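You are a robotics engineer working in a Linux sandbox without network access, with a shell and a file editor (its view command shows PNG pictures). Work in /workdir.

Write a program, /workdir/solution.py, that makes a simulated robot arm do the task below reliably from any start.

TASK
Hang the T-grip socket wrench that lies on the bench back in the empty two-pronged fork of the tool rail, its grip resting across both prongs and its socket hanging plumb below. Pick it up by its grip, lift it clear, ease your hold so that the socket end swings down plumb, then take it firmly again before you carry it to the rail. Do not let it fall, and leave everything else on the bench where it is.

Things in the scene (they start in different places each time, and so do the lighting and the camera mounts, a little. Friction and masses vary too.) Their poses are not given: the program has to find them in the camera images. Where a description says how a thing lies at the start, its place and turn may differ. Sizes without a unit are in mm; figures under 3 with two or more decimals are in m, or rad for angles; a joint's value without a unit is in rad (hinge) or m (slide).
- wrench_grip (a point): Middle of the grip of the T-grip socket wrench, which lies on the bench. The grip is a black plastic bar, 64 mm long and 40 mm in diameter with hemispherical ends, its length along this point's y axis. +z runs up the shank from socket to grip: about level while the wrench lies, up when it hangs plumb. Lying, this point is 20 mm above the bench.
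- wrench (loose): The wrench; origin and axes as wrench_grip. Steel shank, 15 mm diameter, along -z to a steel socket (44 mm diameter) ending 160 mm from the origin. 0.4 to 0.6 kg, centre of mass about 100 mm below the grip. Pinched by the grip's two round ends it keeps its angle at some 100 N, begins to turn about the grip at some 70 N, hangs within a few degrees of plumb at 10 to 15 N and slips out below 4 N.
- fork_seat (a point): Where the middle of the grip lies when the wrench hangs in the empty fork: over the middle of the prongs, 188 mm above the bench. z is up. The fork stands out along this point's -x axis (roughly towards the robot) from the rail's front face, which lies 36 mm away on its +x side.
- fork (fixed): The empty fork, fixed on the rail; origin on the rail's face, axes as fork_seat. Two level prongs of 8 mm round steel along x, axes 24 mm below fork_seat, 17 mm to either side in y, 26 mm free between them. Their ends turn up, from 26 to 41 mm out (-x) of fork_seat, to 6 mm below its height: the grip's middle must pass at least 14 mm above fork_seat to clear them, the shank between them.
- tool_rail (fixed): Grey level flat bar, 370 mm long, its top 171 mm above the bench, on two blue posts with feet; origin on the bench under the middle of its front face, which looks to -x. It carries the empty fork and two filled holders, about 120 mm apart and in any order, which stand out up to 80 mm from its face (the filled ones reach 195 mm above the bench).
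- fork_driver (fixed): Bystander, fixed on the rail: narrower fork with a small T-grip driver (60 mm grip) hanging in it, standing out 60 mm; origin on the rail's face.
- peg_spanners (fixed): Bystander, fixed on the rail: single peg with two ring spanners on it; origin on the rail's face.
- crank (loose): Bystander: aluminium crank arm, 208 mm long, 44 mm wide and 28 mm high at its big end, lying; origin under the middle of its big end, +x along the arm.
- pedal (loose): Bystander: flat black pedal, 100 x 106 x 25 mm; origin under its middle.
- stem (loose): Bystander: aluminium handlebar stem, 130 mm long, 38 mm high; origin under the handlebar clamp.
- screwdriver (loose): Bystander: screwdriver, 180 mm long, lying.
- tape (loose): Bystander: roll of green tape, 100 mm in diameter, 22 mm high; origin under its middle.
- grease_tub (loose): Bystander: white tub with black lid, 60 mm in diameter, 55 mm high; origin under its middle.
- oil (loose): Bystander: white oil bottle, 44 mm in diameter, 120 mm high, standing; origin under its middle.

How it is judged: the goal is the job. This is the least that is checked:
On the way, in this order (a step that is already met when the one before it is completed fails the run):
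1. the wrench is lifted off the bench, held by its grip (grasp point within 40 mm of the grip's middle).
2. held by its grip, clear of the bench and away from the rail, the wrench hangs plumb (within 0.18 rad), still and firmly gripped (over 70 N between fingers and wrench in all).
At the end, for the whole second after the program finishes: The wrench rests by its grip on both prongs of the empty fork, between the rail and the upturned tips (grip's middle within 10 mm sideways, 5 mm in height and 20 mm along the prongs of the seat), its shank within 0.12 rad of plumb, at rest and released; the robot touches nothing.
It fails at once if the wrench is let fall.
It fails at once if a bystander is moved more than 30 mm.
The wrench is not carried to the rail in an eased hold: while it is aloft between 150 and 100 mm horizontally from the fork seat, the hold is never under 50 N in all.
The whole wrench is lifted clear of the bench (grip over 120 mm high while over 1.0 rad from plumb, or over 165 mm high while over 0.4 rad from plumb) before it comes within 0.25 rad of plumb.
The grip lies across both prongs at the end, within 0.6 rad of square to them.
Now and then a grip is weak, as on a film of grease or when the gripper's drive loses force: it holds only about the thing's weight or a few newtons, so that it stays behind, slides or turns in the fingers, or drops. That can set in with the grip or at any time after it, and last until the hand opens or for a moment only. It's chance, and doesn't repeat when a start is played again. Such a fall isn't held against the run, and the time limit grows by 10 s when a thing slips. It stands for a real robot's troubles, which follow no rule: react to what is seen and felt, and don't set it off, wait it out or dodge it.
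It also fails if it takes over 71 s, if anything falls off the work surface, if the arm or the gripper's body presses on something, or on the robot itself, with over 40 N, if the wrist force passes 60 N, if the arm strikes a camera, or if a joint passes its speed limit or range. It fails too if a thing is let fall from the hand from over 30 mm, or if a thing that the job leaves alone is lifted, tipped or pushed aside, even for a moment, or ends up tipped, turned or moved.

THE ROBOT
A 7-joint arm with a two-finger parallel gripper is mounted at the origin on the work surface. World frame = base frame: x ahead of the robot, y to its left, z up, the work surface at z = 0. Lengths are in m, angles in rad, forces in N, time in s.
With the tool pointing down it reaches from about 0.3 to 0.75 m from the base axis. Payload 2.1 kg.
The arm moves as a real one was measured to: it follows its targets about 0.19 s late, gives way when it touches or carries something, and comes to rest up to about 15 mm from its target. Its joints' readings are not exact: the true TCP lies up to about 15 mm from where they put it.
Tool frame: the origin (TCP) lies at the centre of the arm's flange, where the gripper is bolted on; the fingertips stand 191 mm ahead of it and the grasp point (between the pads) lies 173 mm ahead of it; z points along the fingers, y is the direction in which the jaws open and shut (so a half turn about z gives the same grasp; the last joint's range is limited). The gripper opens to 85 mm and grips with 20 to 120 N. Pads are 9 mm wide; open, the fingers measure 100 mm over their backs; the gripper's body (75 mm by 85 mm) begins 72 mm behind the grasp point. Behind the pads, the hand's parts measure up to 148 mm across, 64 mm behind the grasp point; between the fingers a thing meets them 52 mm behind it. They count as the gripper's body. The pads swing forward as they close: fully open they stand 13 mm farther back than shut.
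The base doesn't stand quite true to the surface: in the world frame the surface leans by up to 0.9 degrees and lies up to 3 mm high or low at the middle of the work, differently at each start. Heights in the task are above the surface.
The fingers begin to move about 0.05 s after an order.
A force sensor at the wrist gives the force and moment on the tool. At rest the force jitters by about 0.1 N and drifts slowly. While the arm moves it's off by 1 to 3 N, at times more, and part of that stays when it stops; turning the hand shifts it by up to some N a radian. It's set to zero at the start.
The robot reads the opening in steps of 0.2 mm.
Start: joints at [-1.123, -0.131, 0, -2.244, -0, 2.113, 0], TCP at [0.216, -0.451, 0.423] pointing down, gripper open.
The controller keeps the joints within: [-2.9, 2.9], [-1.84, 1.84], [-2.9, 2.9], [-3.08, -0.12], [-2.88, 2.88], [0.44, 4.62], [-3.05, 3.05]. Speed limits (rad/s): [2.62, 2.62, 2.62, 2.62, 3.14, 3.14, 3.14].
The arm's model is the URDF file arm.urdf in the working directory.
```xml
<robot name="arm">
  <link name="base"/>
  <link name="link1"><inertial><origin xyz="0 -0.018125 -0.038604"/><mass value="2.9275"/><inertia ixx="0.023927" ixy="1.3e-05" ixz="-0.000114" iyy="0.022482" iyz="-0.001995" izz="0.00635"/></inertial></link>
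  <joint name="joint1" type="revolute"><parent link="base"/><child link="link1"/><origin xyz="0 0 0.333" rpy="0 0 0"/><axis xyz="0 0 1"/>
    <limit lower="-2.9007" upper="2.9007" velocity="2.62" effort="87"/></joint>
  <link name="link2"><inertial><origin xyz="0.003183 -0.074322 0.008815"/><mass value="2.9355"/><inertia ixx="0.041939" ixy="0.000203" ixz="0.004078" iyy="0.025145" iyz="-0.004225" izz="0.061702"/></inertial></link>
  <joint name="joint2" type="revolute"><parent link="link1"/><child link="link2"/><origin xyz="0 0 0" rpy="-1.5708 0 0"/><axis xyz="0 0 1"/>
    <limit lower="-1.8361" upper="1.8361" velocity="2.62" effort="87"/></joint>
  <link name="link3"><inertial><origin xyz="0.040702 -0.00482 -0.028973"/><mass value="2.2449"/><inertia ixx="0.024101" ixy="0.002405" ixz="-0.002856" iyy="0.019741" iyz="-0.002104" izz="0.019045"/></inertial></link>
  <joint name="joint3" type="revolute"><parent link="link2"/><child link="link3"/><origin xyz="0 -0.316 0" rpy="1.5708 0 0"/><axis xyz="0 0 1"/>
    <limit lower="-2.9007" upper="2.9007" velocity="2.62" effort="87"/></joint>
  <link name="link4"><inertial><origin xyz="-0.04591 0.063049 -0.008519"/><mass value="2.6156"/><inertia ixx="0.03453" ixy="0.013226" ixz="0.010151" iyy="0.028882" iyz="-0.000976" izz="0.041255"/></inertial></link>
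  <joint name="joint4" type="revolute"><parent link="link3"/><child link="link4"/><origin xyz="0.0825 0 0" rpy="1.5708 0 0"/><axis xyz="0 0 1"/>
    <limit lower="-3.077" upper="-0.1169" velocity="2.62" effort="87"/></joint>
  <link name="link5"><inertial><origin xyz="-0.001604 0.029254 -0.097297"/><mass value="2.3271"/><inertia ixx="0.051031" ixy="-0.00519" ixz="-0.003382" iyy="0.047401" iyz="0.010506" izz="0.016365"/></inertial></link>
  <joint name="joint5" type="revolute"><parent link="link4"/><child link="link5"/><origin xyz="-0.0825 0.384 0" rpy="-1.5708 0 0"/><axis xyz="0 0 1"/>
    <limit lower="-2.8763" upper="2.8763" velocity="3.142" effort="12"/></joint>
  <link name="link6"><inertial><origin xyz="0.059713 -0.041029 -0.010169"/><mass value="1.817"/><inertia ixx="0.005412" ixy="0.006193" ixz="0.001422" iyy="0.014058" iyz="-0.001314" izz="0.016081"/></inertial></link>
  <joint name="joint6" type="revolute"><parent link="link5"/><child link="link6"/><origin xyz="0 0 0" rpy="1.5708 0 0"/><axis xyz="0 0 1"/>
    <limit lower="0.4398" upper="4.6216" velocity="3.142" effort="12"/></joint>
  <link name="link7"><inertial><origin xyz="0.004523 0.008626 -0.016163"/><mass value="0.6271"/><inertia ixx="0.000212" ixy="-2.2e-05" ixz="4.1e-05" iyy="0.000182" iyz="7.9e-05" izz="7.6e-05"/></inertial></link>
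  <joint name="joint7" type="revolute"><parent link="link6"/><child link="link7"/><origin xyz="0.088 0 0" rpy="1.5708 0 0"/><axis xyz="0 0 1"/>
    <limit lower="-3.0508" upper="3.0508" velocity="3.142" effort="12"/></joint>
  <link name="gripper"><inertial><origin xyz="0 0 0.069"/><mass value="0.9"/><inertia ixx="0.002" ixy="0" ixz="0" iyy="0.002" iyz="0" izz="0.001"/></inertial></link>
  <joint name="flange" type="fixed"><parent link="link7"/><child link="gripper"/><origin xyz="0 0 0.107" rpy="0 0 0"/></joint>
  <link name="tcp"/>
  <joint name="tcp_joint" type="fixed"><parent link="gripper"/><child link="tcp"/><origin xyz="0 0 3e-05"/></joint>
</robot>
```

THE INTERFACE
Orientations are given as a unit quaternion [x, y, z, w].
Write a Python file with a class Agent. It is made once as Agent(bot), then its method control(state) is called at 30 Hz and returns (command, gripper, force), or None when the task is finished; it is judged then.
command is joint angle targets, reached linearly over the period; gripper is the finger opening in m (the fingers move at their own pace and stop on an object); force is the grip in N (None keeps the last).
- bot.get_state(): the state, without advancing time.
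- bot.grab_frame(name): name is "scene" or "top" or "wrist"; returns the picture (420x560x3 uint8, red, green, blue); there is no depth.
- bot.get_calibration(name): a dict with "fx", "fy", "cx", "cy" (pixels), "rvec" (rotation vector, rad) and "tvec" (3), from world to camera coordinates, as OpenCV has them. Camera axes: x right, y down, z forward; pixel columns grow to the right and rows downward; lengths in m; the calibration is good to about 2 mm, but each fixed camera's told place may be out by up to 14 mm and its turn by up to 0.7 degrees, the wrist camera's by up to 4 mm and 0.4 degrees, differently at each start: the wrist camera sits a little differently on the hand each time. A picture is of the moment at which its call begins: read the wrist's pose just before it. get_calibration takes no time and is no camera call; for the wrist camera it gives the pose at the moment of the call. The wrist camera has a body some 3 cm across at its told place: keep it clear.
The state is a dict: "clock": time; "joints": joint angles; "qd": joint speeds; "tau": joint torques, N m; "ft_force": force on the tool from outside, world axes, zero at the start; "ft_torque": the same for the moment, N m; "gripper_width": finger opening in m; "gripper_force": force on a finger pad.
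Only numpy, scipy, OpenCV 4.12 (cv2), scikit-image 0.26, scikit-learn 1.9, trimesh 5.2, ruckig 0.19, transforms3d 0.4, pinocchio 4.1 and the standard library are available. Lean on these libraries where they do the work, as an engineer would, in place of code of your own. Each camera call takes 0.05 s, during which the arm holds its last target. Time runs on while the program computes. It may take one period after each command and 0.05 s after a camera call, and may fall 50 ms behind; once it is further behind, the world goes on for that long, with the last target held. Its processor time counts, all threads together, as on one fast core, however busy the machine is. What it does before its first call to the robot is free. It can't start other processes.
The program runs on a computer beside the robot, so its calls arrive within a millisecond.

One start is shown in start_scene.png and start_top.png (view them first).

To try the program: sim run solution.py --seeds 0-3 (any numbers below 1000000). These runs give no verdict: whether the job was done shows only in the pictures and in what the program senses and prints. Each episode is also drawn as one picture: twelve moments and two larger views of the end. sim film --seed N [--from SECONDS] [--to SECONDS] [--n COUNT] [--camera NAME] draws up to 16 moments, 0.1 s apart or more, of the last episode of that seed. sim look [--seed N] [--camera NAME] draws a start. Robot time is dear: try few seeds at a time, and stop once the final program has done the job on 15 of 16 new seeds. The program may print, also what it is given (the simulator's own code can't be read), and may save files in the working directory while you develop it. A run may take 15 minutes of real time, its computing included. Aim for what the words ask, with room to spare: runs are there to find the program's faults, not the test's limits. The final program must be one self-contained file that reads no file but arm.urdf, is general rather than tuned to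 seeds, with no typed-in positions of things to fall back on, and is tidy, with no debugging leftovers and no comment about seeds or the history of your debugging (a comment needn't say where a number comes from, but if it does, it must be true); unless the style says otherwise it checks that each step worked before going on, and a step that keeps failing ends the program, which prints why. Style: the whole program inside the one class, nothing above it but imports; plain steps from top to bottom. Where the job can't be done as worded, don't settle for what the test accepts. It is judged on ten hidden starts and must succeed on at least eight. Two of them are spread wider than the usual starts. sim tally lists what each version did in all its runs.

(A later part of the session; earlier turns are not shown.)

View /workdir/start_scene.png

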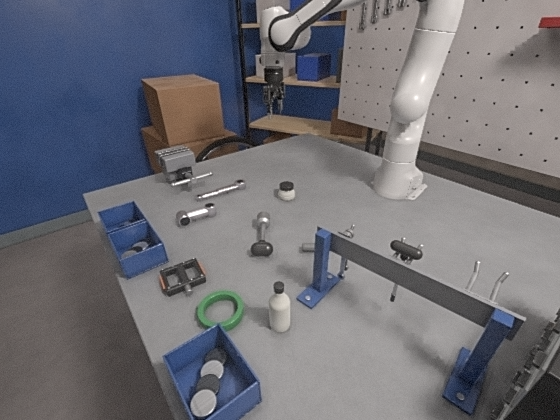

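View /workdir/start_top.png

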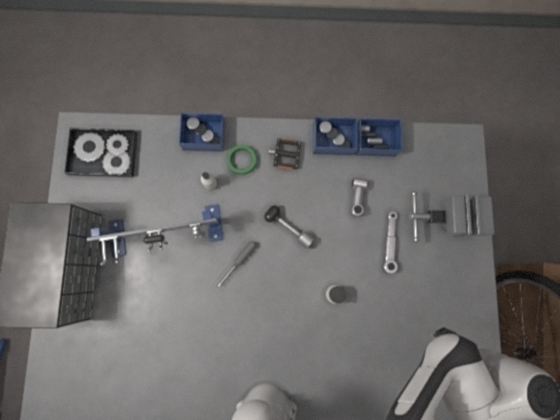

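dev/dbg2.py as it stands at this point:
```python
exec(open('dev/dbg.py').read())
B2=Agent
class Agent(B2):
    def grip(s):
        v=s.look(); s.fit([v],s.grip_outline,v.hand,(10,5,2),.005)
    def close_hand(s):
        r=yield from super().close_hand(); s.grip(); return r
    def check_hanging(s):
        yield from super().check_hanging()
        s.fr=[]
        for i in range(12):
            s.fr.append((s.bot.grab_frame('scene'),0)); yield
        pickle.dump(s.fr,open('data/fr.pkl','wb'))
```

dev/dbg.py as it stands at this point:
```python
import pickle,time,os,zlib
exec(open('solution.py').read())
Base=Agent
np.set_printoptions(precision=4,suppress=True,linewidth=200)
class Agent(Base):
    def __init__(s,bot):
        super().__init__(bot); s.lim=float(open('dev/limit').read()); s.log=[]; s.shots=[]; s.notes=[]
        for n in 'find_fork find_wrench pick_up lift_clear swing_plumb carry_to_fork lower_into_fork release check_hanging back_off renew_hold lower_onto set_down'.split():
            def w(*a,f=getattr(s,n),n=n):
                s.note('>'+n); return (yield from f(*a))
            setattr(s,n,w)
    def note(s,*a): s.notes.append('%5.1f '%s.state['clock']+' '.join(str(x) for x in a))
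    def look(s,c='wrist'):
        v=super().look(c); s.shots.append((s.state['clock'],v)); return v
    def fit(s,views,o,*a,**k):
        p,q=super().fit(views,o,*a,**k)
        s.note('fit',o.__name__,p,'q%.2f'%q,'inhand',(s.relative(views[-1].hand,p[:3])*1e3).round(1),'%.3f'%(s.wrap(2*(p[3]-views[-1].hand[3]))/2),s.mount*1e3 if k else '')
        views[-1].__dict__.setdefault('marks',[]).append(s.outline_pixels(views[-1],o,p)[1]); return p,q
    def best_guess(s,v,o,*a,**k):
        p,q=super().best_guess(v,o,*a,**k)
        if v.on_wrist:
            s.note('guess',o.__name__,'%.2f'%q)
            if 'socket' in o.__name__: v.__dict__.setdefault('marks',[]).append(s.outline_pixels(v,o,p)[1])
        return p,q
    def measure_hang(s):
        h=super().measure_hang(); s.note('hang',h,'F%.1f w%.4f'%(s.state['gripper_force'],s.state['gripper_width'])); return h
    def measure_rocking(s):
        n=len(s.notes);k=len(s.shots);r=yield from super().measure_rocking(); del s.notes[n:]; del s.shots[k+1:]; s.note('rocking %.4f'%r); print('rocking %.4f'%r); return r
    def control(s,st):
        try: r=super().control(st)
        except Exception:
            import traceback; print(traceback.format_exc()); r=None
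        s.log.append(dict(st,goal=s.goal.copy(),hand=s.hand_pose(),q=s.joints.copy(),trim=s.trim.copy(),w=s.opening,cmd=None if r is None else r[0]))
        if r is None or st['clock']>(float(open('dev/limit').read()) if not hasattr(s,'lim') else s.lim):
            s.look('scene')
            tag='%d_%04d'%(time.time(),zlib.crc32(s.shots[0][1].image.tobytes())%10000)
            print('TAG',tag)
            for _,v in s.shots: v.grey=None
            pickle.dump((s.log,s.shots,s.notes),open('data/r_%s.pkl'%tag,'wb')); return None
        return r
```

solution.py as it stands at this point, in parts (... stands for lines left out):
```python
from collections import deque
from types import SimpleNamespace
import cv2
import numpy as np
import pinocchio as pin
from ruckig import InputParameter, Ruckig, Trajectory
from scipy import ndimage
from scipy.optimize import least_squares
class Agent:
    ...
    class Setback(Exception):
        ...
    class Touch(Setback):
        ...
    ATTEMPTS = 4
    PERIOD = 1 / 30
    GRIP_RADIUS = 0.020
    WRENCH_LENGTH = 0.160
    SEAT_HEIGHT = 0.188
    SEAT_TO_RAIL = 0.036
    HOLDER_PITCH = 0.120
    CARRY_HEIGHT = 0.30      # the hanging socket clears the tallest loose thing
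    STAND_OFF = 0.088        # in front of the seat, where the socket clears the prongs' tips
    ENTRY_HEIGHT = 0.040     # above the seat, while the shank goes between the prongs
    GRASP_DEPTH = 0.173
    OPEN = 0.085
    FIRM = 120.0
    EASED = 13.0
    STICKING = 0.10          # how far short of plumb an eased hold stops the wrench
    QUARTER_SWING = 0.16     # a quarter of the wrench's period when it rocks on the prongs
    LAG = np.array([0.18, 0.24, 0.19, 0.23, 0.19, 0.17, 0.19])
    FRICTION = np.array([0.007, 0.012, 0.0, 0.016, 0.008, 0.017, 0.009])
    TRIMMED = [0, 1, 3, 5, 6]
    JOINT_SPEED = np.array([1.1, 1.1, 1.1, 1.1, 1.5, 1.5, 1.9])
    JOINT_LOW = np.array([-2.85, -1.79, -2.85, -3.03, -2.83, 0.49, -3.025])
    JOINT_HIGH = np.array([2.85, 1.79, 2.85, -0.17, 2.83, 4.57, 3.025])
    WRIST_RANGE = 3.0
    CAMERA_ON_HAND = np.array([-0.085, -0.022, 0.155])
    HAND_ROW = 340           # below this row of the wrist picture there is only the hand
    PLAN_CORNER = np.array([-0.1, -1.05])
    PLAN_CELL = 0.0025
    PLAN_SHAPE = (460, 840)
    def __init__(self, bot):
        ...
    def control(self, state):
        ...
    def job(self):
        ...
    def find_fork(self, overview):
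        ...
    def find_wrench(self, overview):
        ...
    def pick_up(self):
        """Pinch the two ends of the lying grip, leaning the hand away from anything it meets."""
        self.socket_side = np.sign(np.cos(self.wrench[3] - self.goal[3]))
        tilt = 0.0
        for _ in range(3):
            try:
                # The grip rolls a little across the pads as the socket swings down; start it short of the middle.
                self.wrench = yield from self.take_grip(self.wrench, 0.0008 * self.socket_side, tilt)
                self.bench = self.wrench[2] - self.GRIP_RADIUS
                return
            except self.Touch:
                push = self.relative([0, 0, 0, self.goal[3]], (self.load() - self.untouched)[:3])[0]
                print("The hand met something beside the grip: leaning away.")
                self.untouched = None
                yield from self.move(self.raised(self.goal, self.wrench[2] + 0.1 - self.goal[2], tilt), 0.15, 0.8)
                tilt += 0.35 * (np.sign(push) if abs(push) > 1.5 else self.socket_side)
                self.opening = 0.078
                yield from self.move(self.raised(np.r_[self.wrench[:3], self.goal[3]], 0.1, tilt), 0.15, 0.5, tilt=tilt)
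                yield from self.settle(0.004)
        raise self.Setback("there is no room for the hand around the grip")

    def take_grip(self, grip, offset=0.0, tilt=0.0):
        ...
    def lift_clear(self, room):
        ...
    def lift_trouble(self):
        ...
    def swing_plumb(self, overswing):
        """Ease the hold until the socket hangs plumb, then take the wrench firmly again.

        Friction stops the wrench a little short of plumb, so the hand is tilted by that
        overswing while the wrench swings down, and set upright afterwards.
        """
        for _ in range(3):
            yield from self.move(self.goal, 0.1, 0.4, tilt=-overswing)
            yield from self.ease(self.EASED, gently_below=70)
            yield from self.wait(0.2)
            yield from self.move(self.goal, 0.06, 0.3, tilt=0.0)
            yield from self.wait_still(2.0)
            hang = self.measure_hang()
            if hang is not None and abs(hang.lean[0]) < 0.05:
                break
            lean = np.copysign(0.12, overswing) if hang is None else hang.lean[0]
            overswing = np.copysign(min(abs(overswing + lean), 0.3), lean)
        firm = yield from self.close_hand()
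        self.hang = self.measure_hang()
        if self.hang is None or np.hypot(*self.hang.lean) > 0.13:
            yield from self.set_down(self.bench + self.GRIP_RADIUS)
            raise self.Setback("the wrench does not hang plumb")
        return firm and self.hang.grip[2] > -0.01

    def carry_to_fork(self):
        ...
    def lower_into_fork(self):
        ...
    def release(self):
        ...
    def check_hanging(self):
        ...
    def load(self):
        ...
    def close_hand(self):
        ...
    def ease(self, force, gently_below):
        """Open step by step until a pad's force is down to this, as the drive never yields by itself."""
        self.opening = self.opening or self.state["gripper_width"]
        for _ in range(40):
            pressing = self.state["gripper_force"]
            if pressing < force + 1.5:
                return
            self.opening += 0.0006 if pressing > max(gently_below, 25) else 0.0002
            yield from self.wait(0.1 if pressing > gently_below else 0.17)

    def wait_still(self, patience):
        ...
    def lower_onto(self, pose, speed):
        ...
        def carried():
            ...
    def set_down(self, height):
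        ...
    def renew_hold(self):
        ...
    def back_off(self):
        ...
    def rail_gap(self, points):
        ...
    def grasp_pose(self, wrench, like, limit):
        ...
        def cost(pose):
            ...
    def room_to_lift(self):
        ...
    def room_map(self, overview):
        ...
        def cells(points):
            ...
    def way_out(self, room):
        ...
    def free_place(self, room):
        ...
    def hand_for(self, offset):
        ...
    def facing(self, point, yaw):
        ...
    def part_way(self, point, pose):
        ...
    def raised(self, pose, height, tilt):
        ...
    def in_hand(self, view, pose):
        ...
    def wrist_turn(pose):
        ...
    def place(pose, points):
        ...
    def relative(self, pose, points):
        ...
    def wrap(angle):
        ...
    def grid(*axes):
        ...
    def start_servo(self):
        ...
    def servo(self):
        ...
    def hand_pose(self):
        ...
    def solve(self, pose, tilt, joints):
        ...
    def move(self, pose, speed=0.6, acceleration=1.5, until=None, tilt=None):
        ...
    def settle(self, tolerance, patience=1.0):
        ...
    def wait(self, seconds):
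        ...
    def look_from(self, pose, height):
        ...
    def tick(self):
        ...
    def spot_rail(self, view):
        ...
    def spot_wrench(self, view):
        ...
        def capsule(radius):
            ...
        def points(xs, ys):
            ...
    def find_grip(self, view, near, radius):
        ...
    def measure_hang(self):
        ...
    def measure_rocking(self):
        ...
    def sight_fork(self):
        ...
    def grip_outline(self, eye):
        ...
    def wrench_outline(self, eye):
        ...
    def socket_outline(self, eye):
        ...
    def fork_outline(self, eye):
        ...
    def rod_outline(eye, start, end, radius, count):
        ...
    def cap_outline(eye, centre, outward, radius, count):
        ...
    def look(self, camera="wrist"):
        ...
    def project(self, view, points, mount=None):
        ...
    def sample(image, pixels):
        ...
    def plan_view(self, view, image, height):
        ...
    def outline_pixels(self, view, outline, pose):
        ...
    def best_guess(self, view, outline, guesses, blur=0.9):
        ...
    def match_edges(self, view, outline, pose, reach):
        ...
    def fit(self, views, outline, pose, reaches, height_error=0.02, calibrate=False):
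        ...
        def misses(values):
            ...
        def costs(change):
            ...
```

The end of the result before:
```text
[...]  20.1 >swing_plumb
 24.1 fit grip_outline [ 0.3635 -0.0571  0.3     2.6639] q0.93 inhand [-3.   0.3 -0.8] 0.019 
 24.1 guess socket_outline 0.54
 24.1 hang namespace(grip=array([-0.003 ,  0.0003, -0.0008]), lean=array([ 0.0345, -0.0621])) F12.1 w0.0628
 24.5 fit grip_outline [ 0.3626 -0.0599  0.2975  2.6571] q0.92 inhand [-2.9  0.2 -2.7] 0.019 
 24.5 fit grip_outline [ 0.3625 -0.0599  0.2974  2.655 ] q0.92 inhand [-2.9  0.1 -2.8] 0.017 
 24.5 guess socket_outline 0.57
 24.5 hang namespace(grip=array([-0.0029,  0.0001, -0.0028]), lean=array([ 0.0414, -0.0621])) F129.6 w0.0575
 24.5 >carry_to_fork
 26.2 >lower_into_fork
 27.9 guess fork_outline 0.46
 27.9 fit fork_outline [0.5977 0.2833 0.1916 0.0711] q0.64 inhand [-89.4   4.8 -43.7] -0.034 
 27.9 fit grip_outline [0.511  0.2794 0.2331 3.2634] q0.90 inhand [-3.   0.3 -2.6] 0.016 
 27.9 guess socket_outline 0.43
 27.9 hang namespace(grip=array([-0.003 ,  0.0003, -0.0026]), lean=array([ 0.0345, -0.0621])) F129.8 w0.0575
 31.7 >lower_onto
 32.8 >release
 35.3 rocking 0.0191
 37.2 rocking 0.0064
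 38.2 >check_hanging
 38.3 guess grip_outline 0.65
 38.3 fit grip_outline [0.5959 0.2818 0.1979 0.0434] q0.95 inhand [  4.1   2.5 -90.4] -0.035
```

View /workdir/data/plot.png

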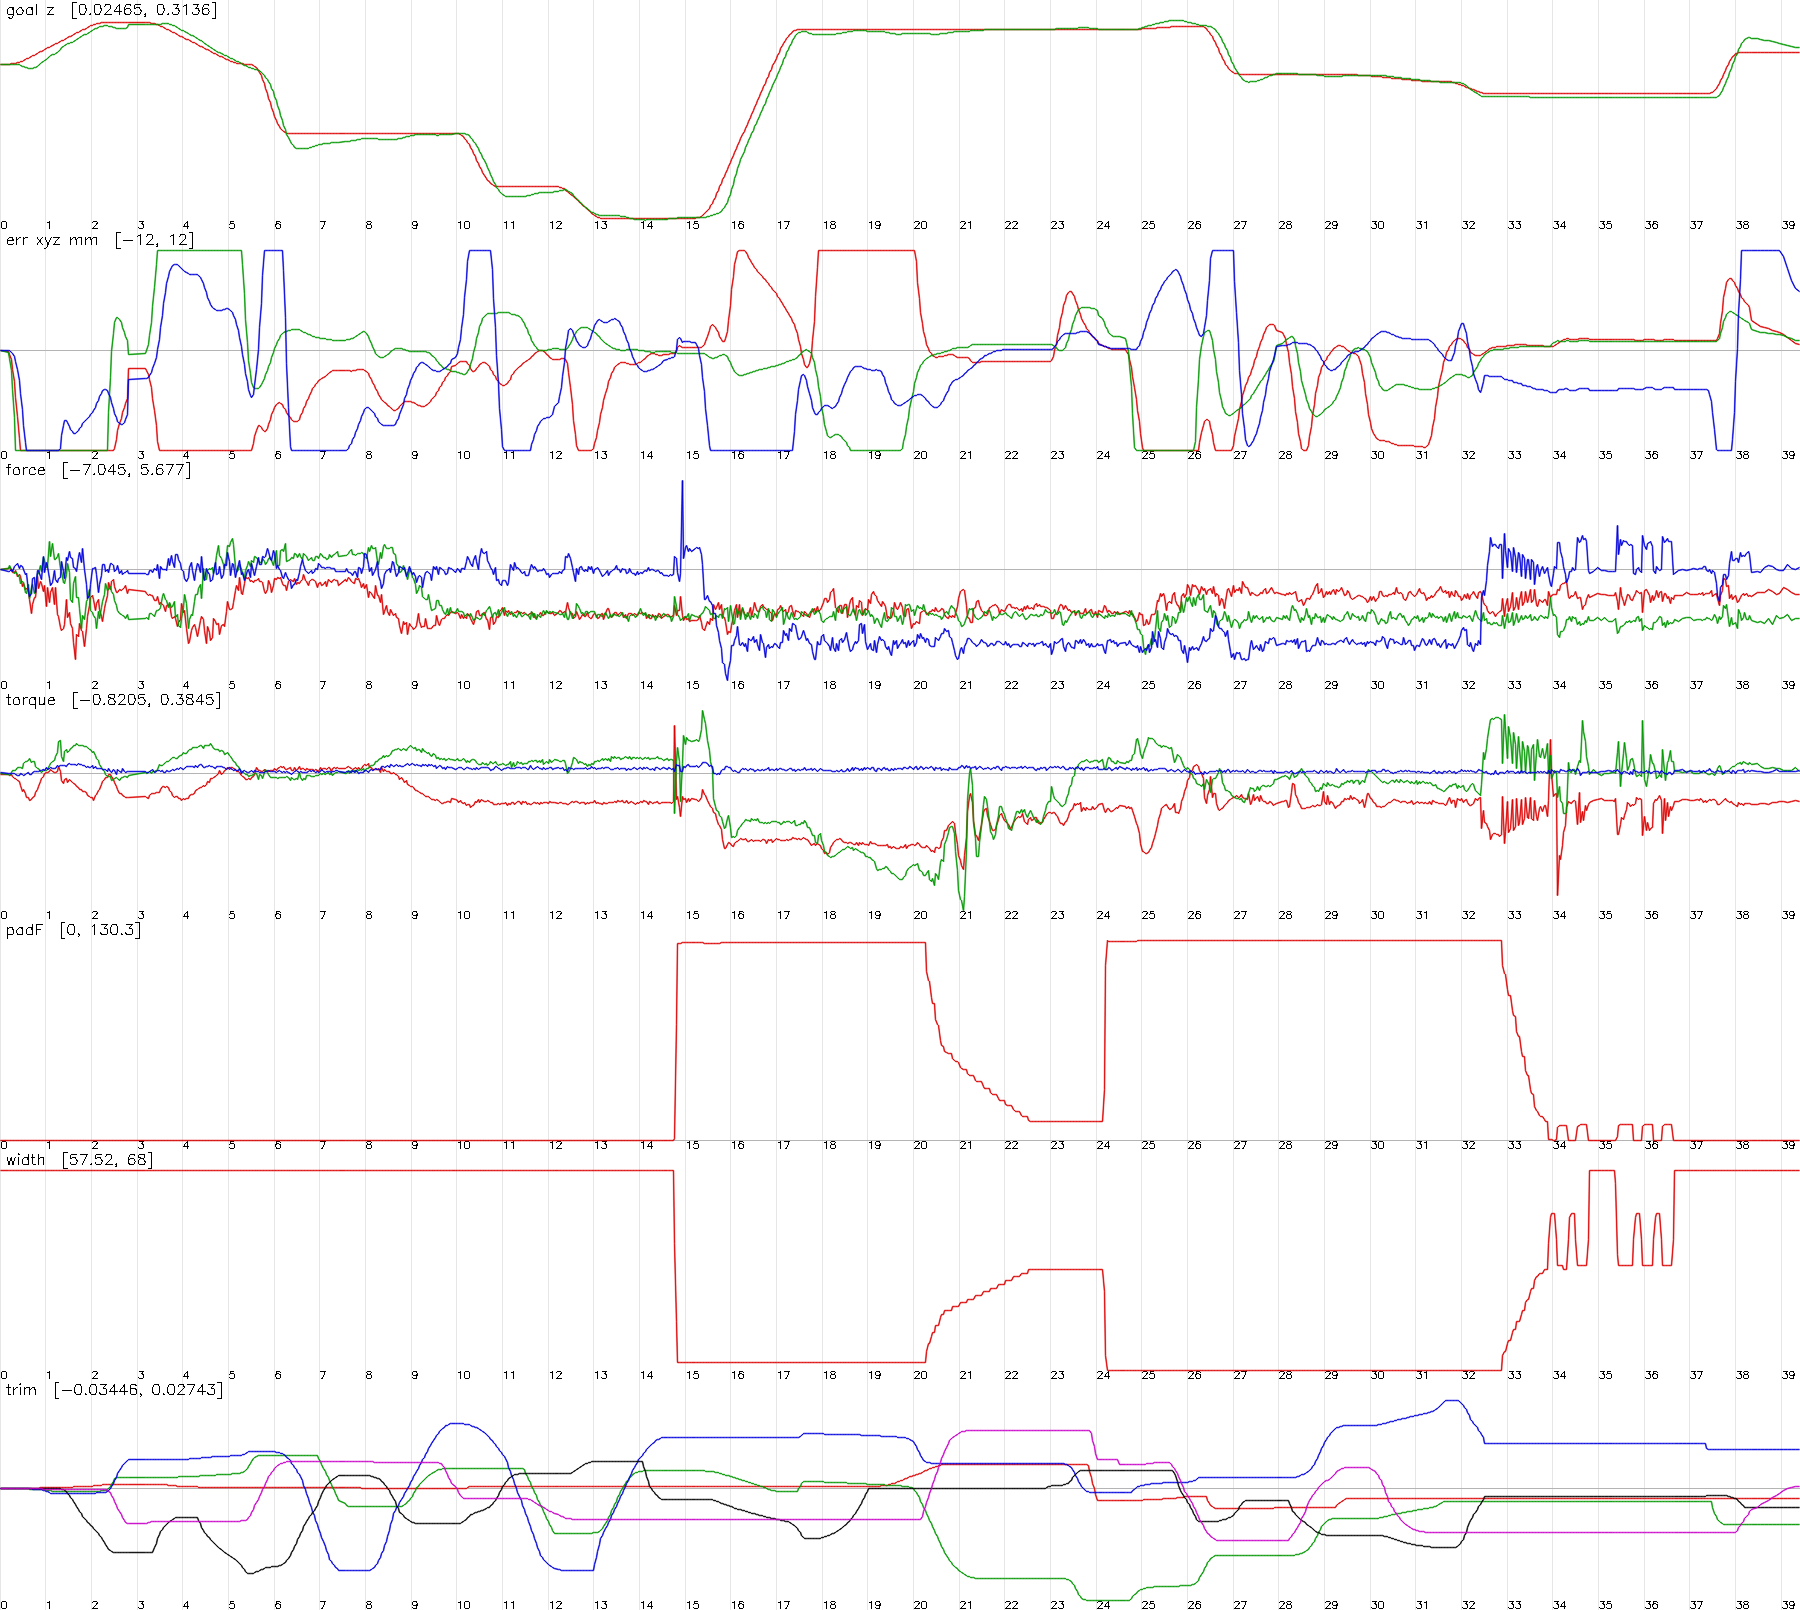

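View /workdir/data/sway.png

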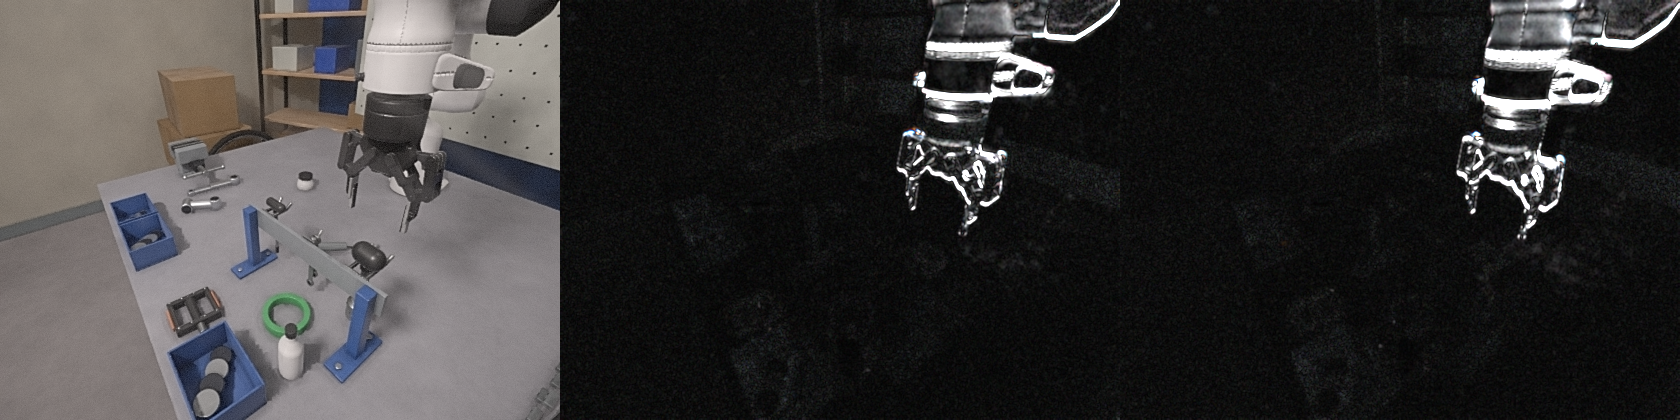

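```bash
cd /workdir; python - <<'E'
exec(open('dev/ed.py').read())
rep("0.0008 * self.socket_side","0.0015 * self.socket_side")
rep("gently_below=70","gently_below=88")
rep("0.1 if pressing > gently_below else 0.17","0.1 if pressing > gently_below else 0.14")
save()
s=open('dev/dbg.py').read()
s=s.replace("h=super().measure_hang();","h=super().measure_hang(); print('%.1f hang'%s.state['clock'],None if h is None else ((h.grip*1e3).round(1),h.lean.round(3)),'F%.0f w%.1f'%(s.state['gripper_force'],s.state['gripper_width']*1e3));")
s=s.replace("    def control","""    def take_grip(s,*a):
        g=yield from super().take_grip(*a); print('%.1f took'%s.state['clock'],(s.in_hand(s.shots[-1][1],g)*1e3).round(1),'side',s.socket_side,'mount',(s.mount*1e3).round(1),'w%.1f'%(s.state['gripper_width']*1e3)); return g
    def find_grip(s,v,near,r):
        g=super().find_grip(v,near,r)
        if near is getattr(s,'seat',0) and g is not None: print('on seat',(s.relative(s.seat,g[:3])*1e3).round(1),'%.3f'%(s.wrap(2*(g[3]-s.seat[3]))/2))
        return g
    def control""")
open('dev/dbg.py','w').write(s)
E
sim run dev/dbg.py --seeds 6,8,11,26
```

```text
seed 6: ran (46.03 s, 0.94 s of it while the program computed)
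  peaks (forces smoothed over 0.04 s; joint_speed as a share of its limit): {'wrist_N': 6.8, 'joint_speed': 0.6}
  printed:
    The hand met something beside the grip: leaning away.
    21.3 took [-2.  -0.3  2.9] side -1.0 mount [-2.8  0.8] w57.9
    30.9 hang (array([1. , 0.4, 0. ]), array([ 0.028, -0.028])) F12 w62.8
    31.4 hang (array([ 1.1,  0.4, -1.7]), array([ 0.028, -0.028])) F129 w57.3
    35.4 hang (array([ 1.2,  0.2, -1.8]), array([ 0.028, -0.048])) F129 w57.3
    rocking 0.0111
    on seat [-2.5 -0.5 -5.5] -0.097
    The wrench hangs in the fork after 44.6 s.
    TAG 1799220020_9234
seed 8: ran (59.85 s, 0.73 s of it while the program computed)
  peaks (forces smoothed over 0.04 s; joint_speed as a share of its limit): {'wrist_N': 13.42, 'joint_speed': 0.6}
  printed:
    14.8 took [ 1.3 -1.7 -0.2] side 1.0 mount [-3.8  2.9] w57.7
    The wrench is caught under something: drawing it out.
    The wrench is caught under something: drawing it out.
    The wrench is caught under something: drawing it out.
    Attempt 1 failed at 23.5 s: the wrench stays caught.
    35.2 took [ 0.7 -0.8  0.9] side 1.0 mount [-3.8  2.9] w57.9
    43.0 hang (array([-1.2, -0. , -2.2]), array([0.076, 0.014])) F12 w62.8
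    45.5 hang (array([-1.3, -0. , -2.4]), array([0.028, 0.021])) F12 w62.8
    46.0 hang (array([-1.3, -0.2, -4.2]), array([0.014, 0.021])) F130 w57.5
    49.8 hang (array([-1. , -0.1, -4.7]), array([0.   , 0.041])) F130 w57.5
    rocking 0.0117
    on seat [-0.6 -0.4 -5.6] 0.055
    The wrench hangs in the fork after 58.5 s.
    TAG 1799220043_1939
seed 11: ran (40.62 s, 0.78 s of it while the program computed)
  peaks (forces smoothed over 0.04 s; joint_speed as a share of its limit): {'wrist_N': 8.24, 'joint_speed': 0.6}
  printed:
    17.0 took [-1.7  1.1  0.4] side -1.0 mount [-5.8 -0.5] w58.1
    24.7 hang (array([ 1.1, -0.7, -1.8]), array([-0.041,  0.   ])) F12 w62.8
    25.2 hang (array([ 1.4, -0.9, -4. ]), array([-0.069,  0.007])) F130 w57.7
    30.2 hang (array([ 1.8, -0.8, -4.6]), array([-0.069,  0.007])) F130 w57.7
    rocking 0.0074
    on seat [ 1.5  1.9 -1.5] -0.076
    The wrench hangs in the fork after 39.1 s.
    TAG 1799220019_5420
seed 26: ran (63.13 s, 0.89 s of it while the program computed)
  peaks (forces smoothed over 0.04 s; joint_speed as a share of its limit): {'wrist_N': 56.3, 'joint_speed': 0.6}
  printed:
    Attempt 1 failed at 18.6 s: the wrench is not to be seen.
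    36.4 took [ 0.7  0.3 -1.9] side 1.0 mount [-5.7  3.2] w57.5
    45.9 hang (array([-3.2,  0.7, -3.5]), array([ 0.083, -0.028])) F14 w62.6
    48.5 hang (array([-3.3,  0.7, -3.7]), array([ 0.021, -0.021])) F14 w62.6
    49.0 hang (array([-3.2,  0.6, -5.7]), array([ 0.021, -0.021])) F129 w57.1
    52.5 hang (array([-3.1,  0.5, -5.5]), array([ 0.028, -0.048])) F129 w57.1
    rocking 0.0134
    on seat [-2.2 -1.4 -5.6] -0.062
    The wrench hangs in the fork after 61.7 s.
    TAG 1799220045_0056
seed 6 drawn, picture: /workdir/pics/film_15_6.png
seed 8 drawn, picture: /workdir/pics/film_15_8.png
seed 11 drawn, picture: /workdir/pics/film_15_11.png
seed 26 drawn, picture: /workdir/pics/film_15_26.png
4 run
```

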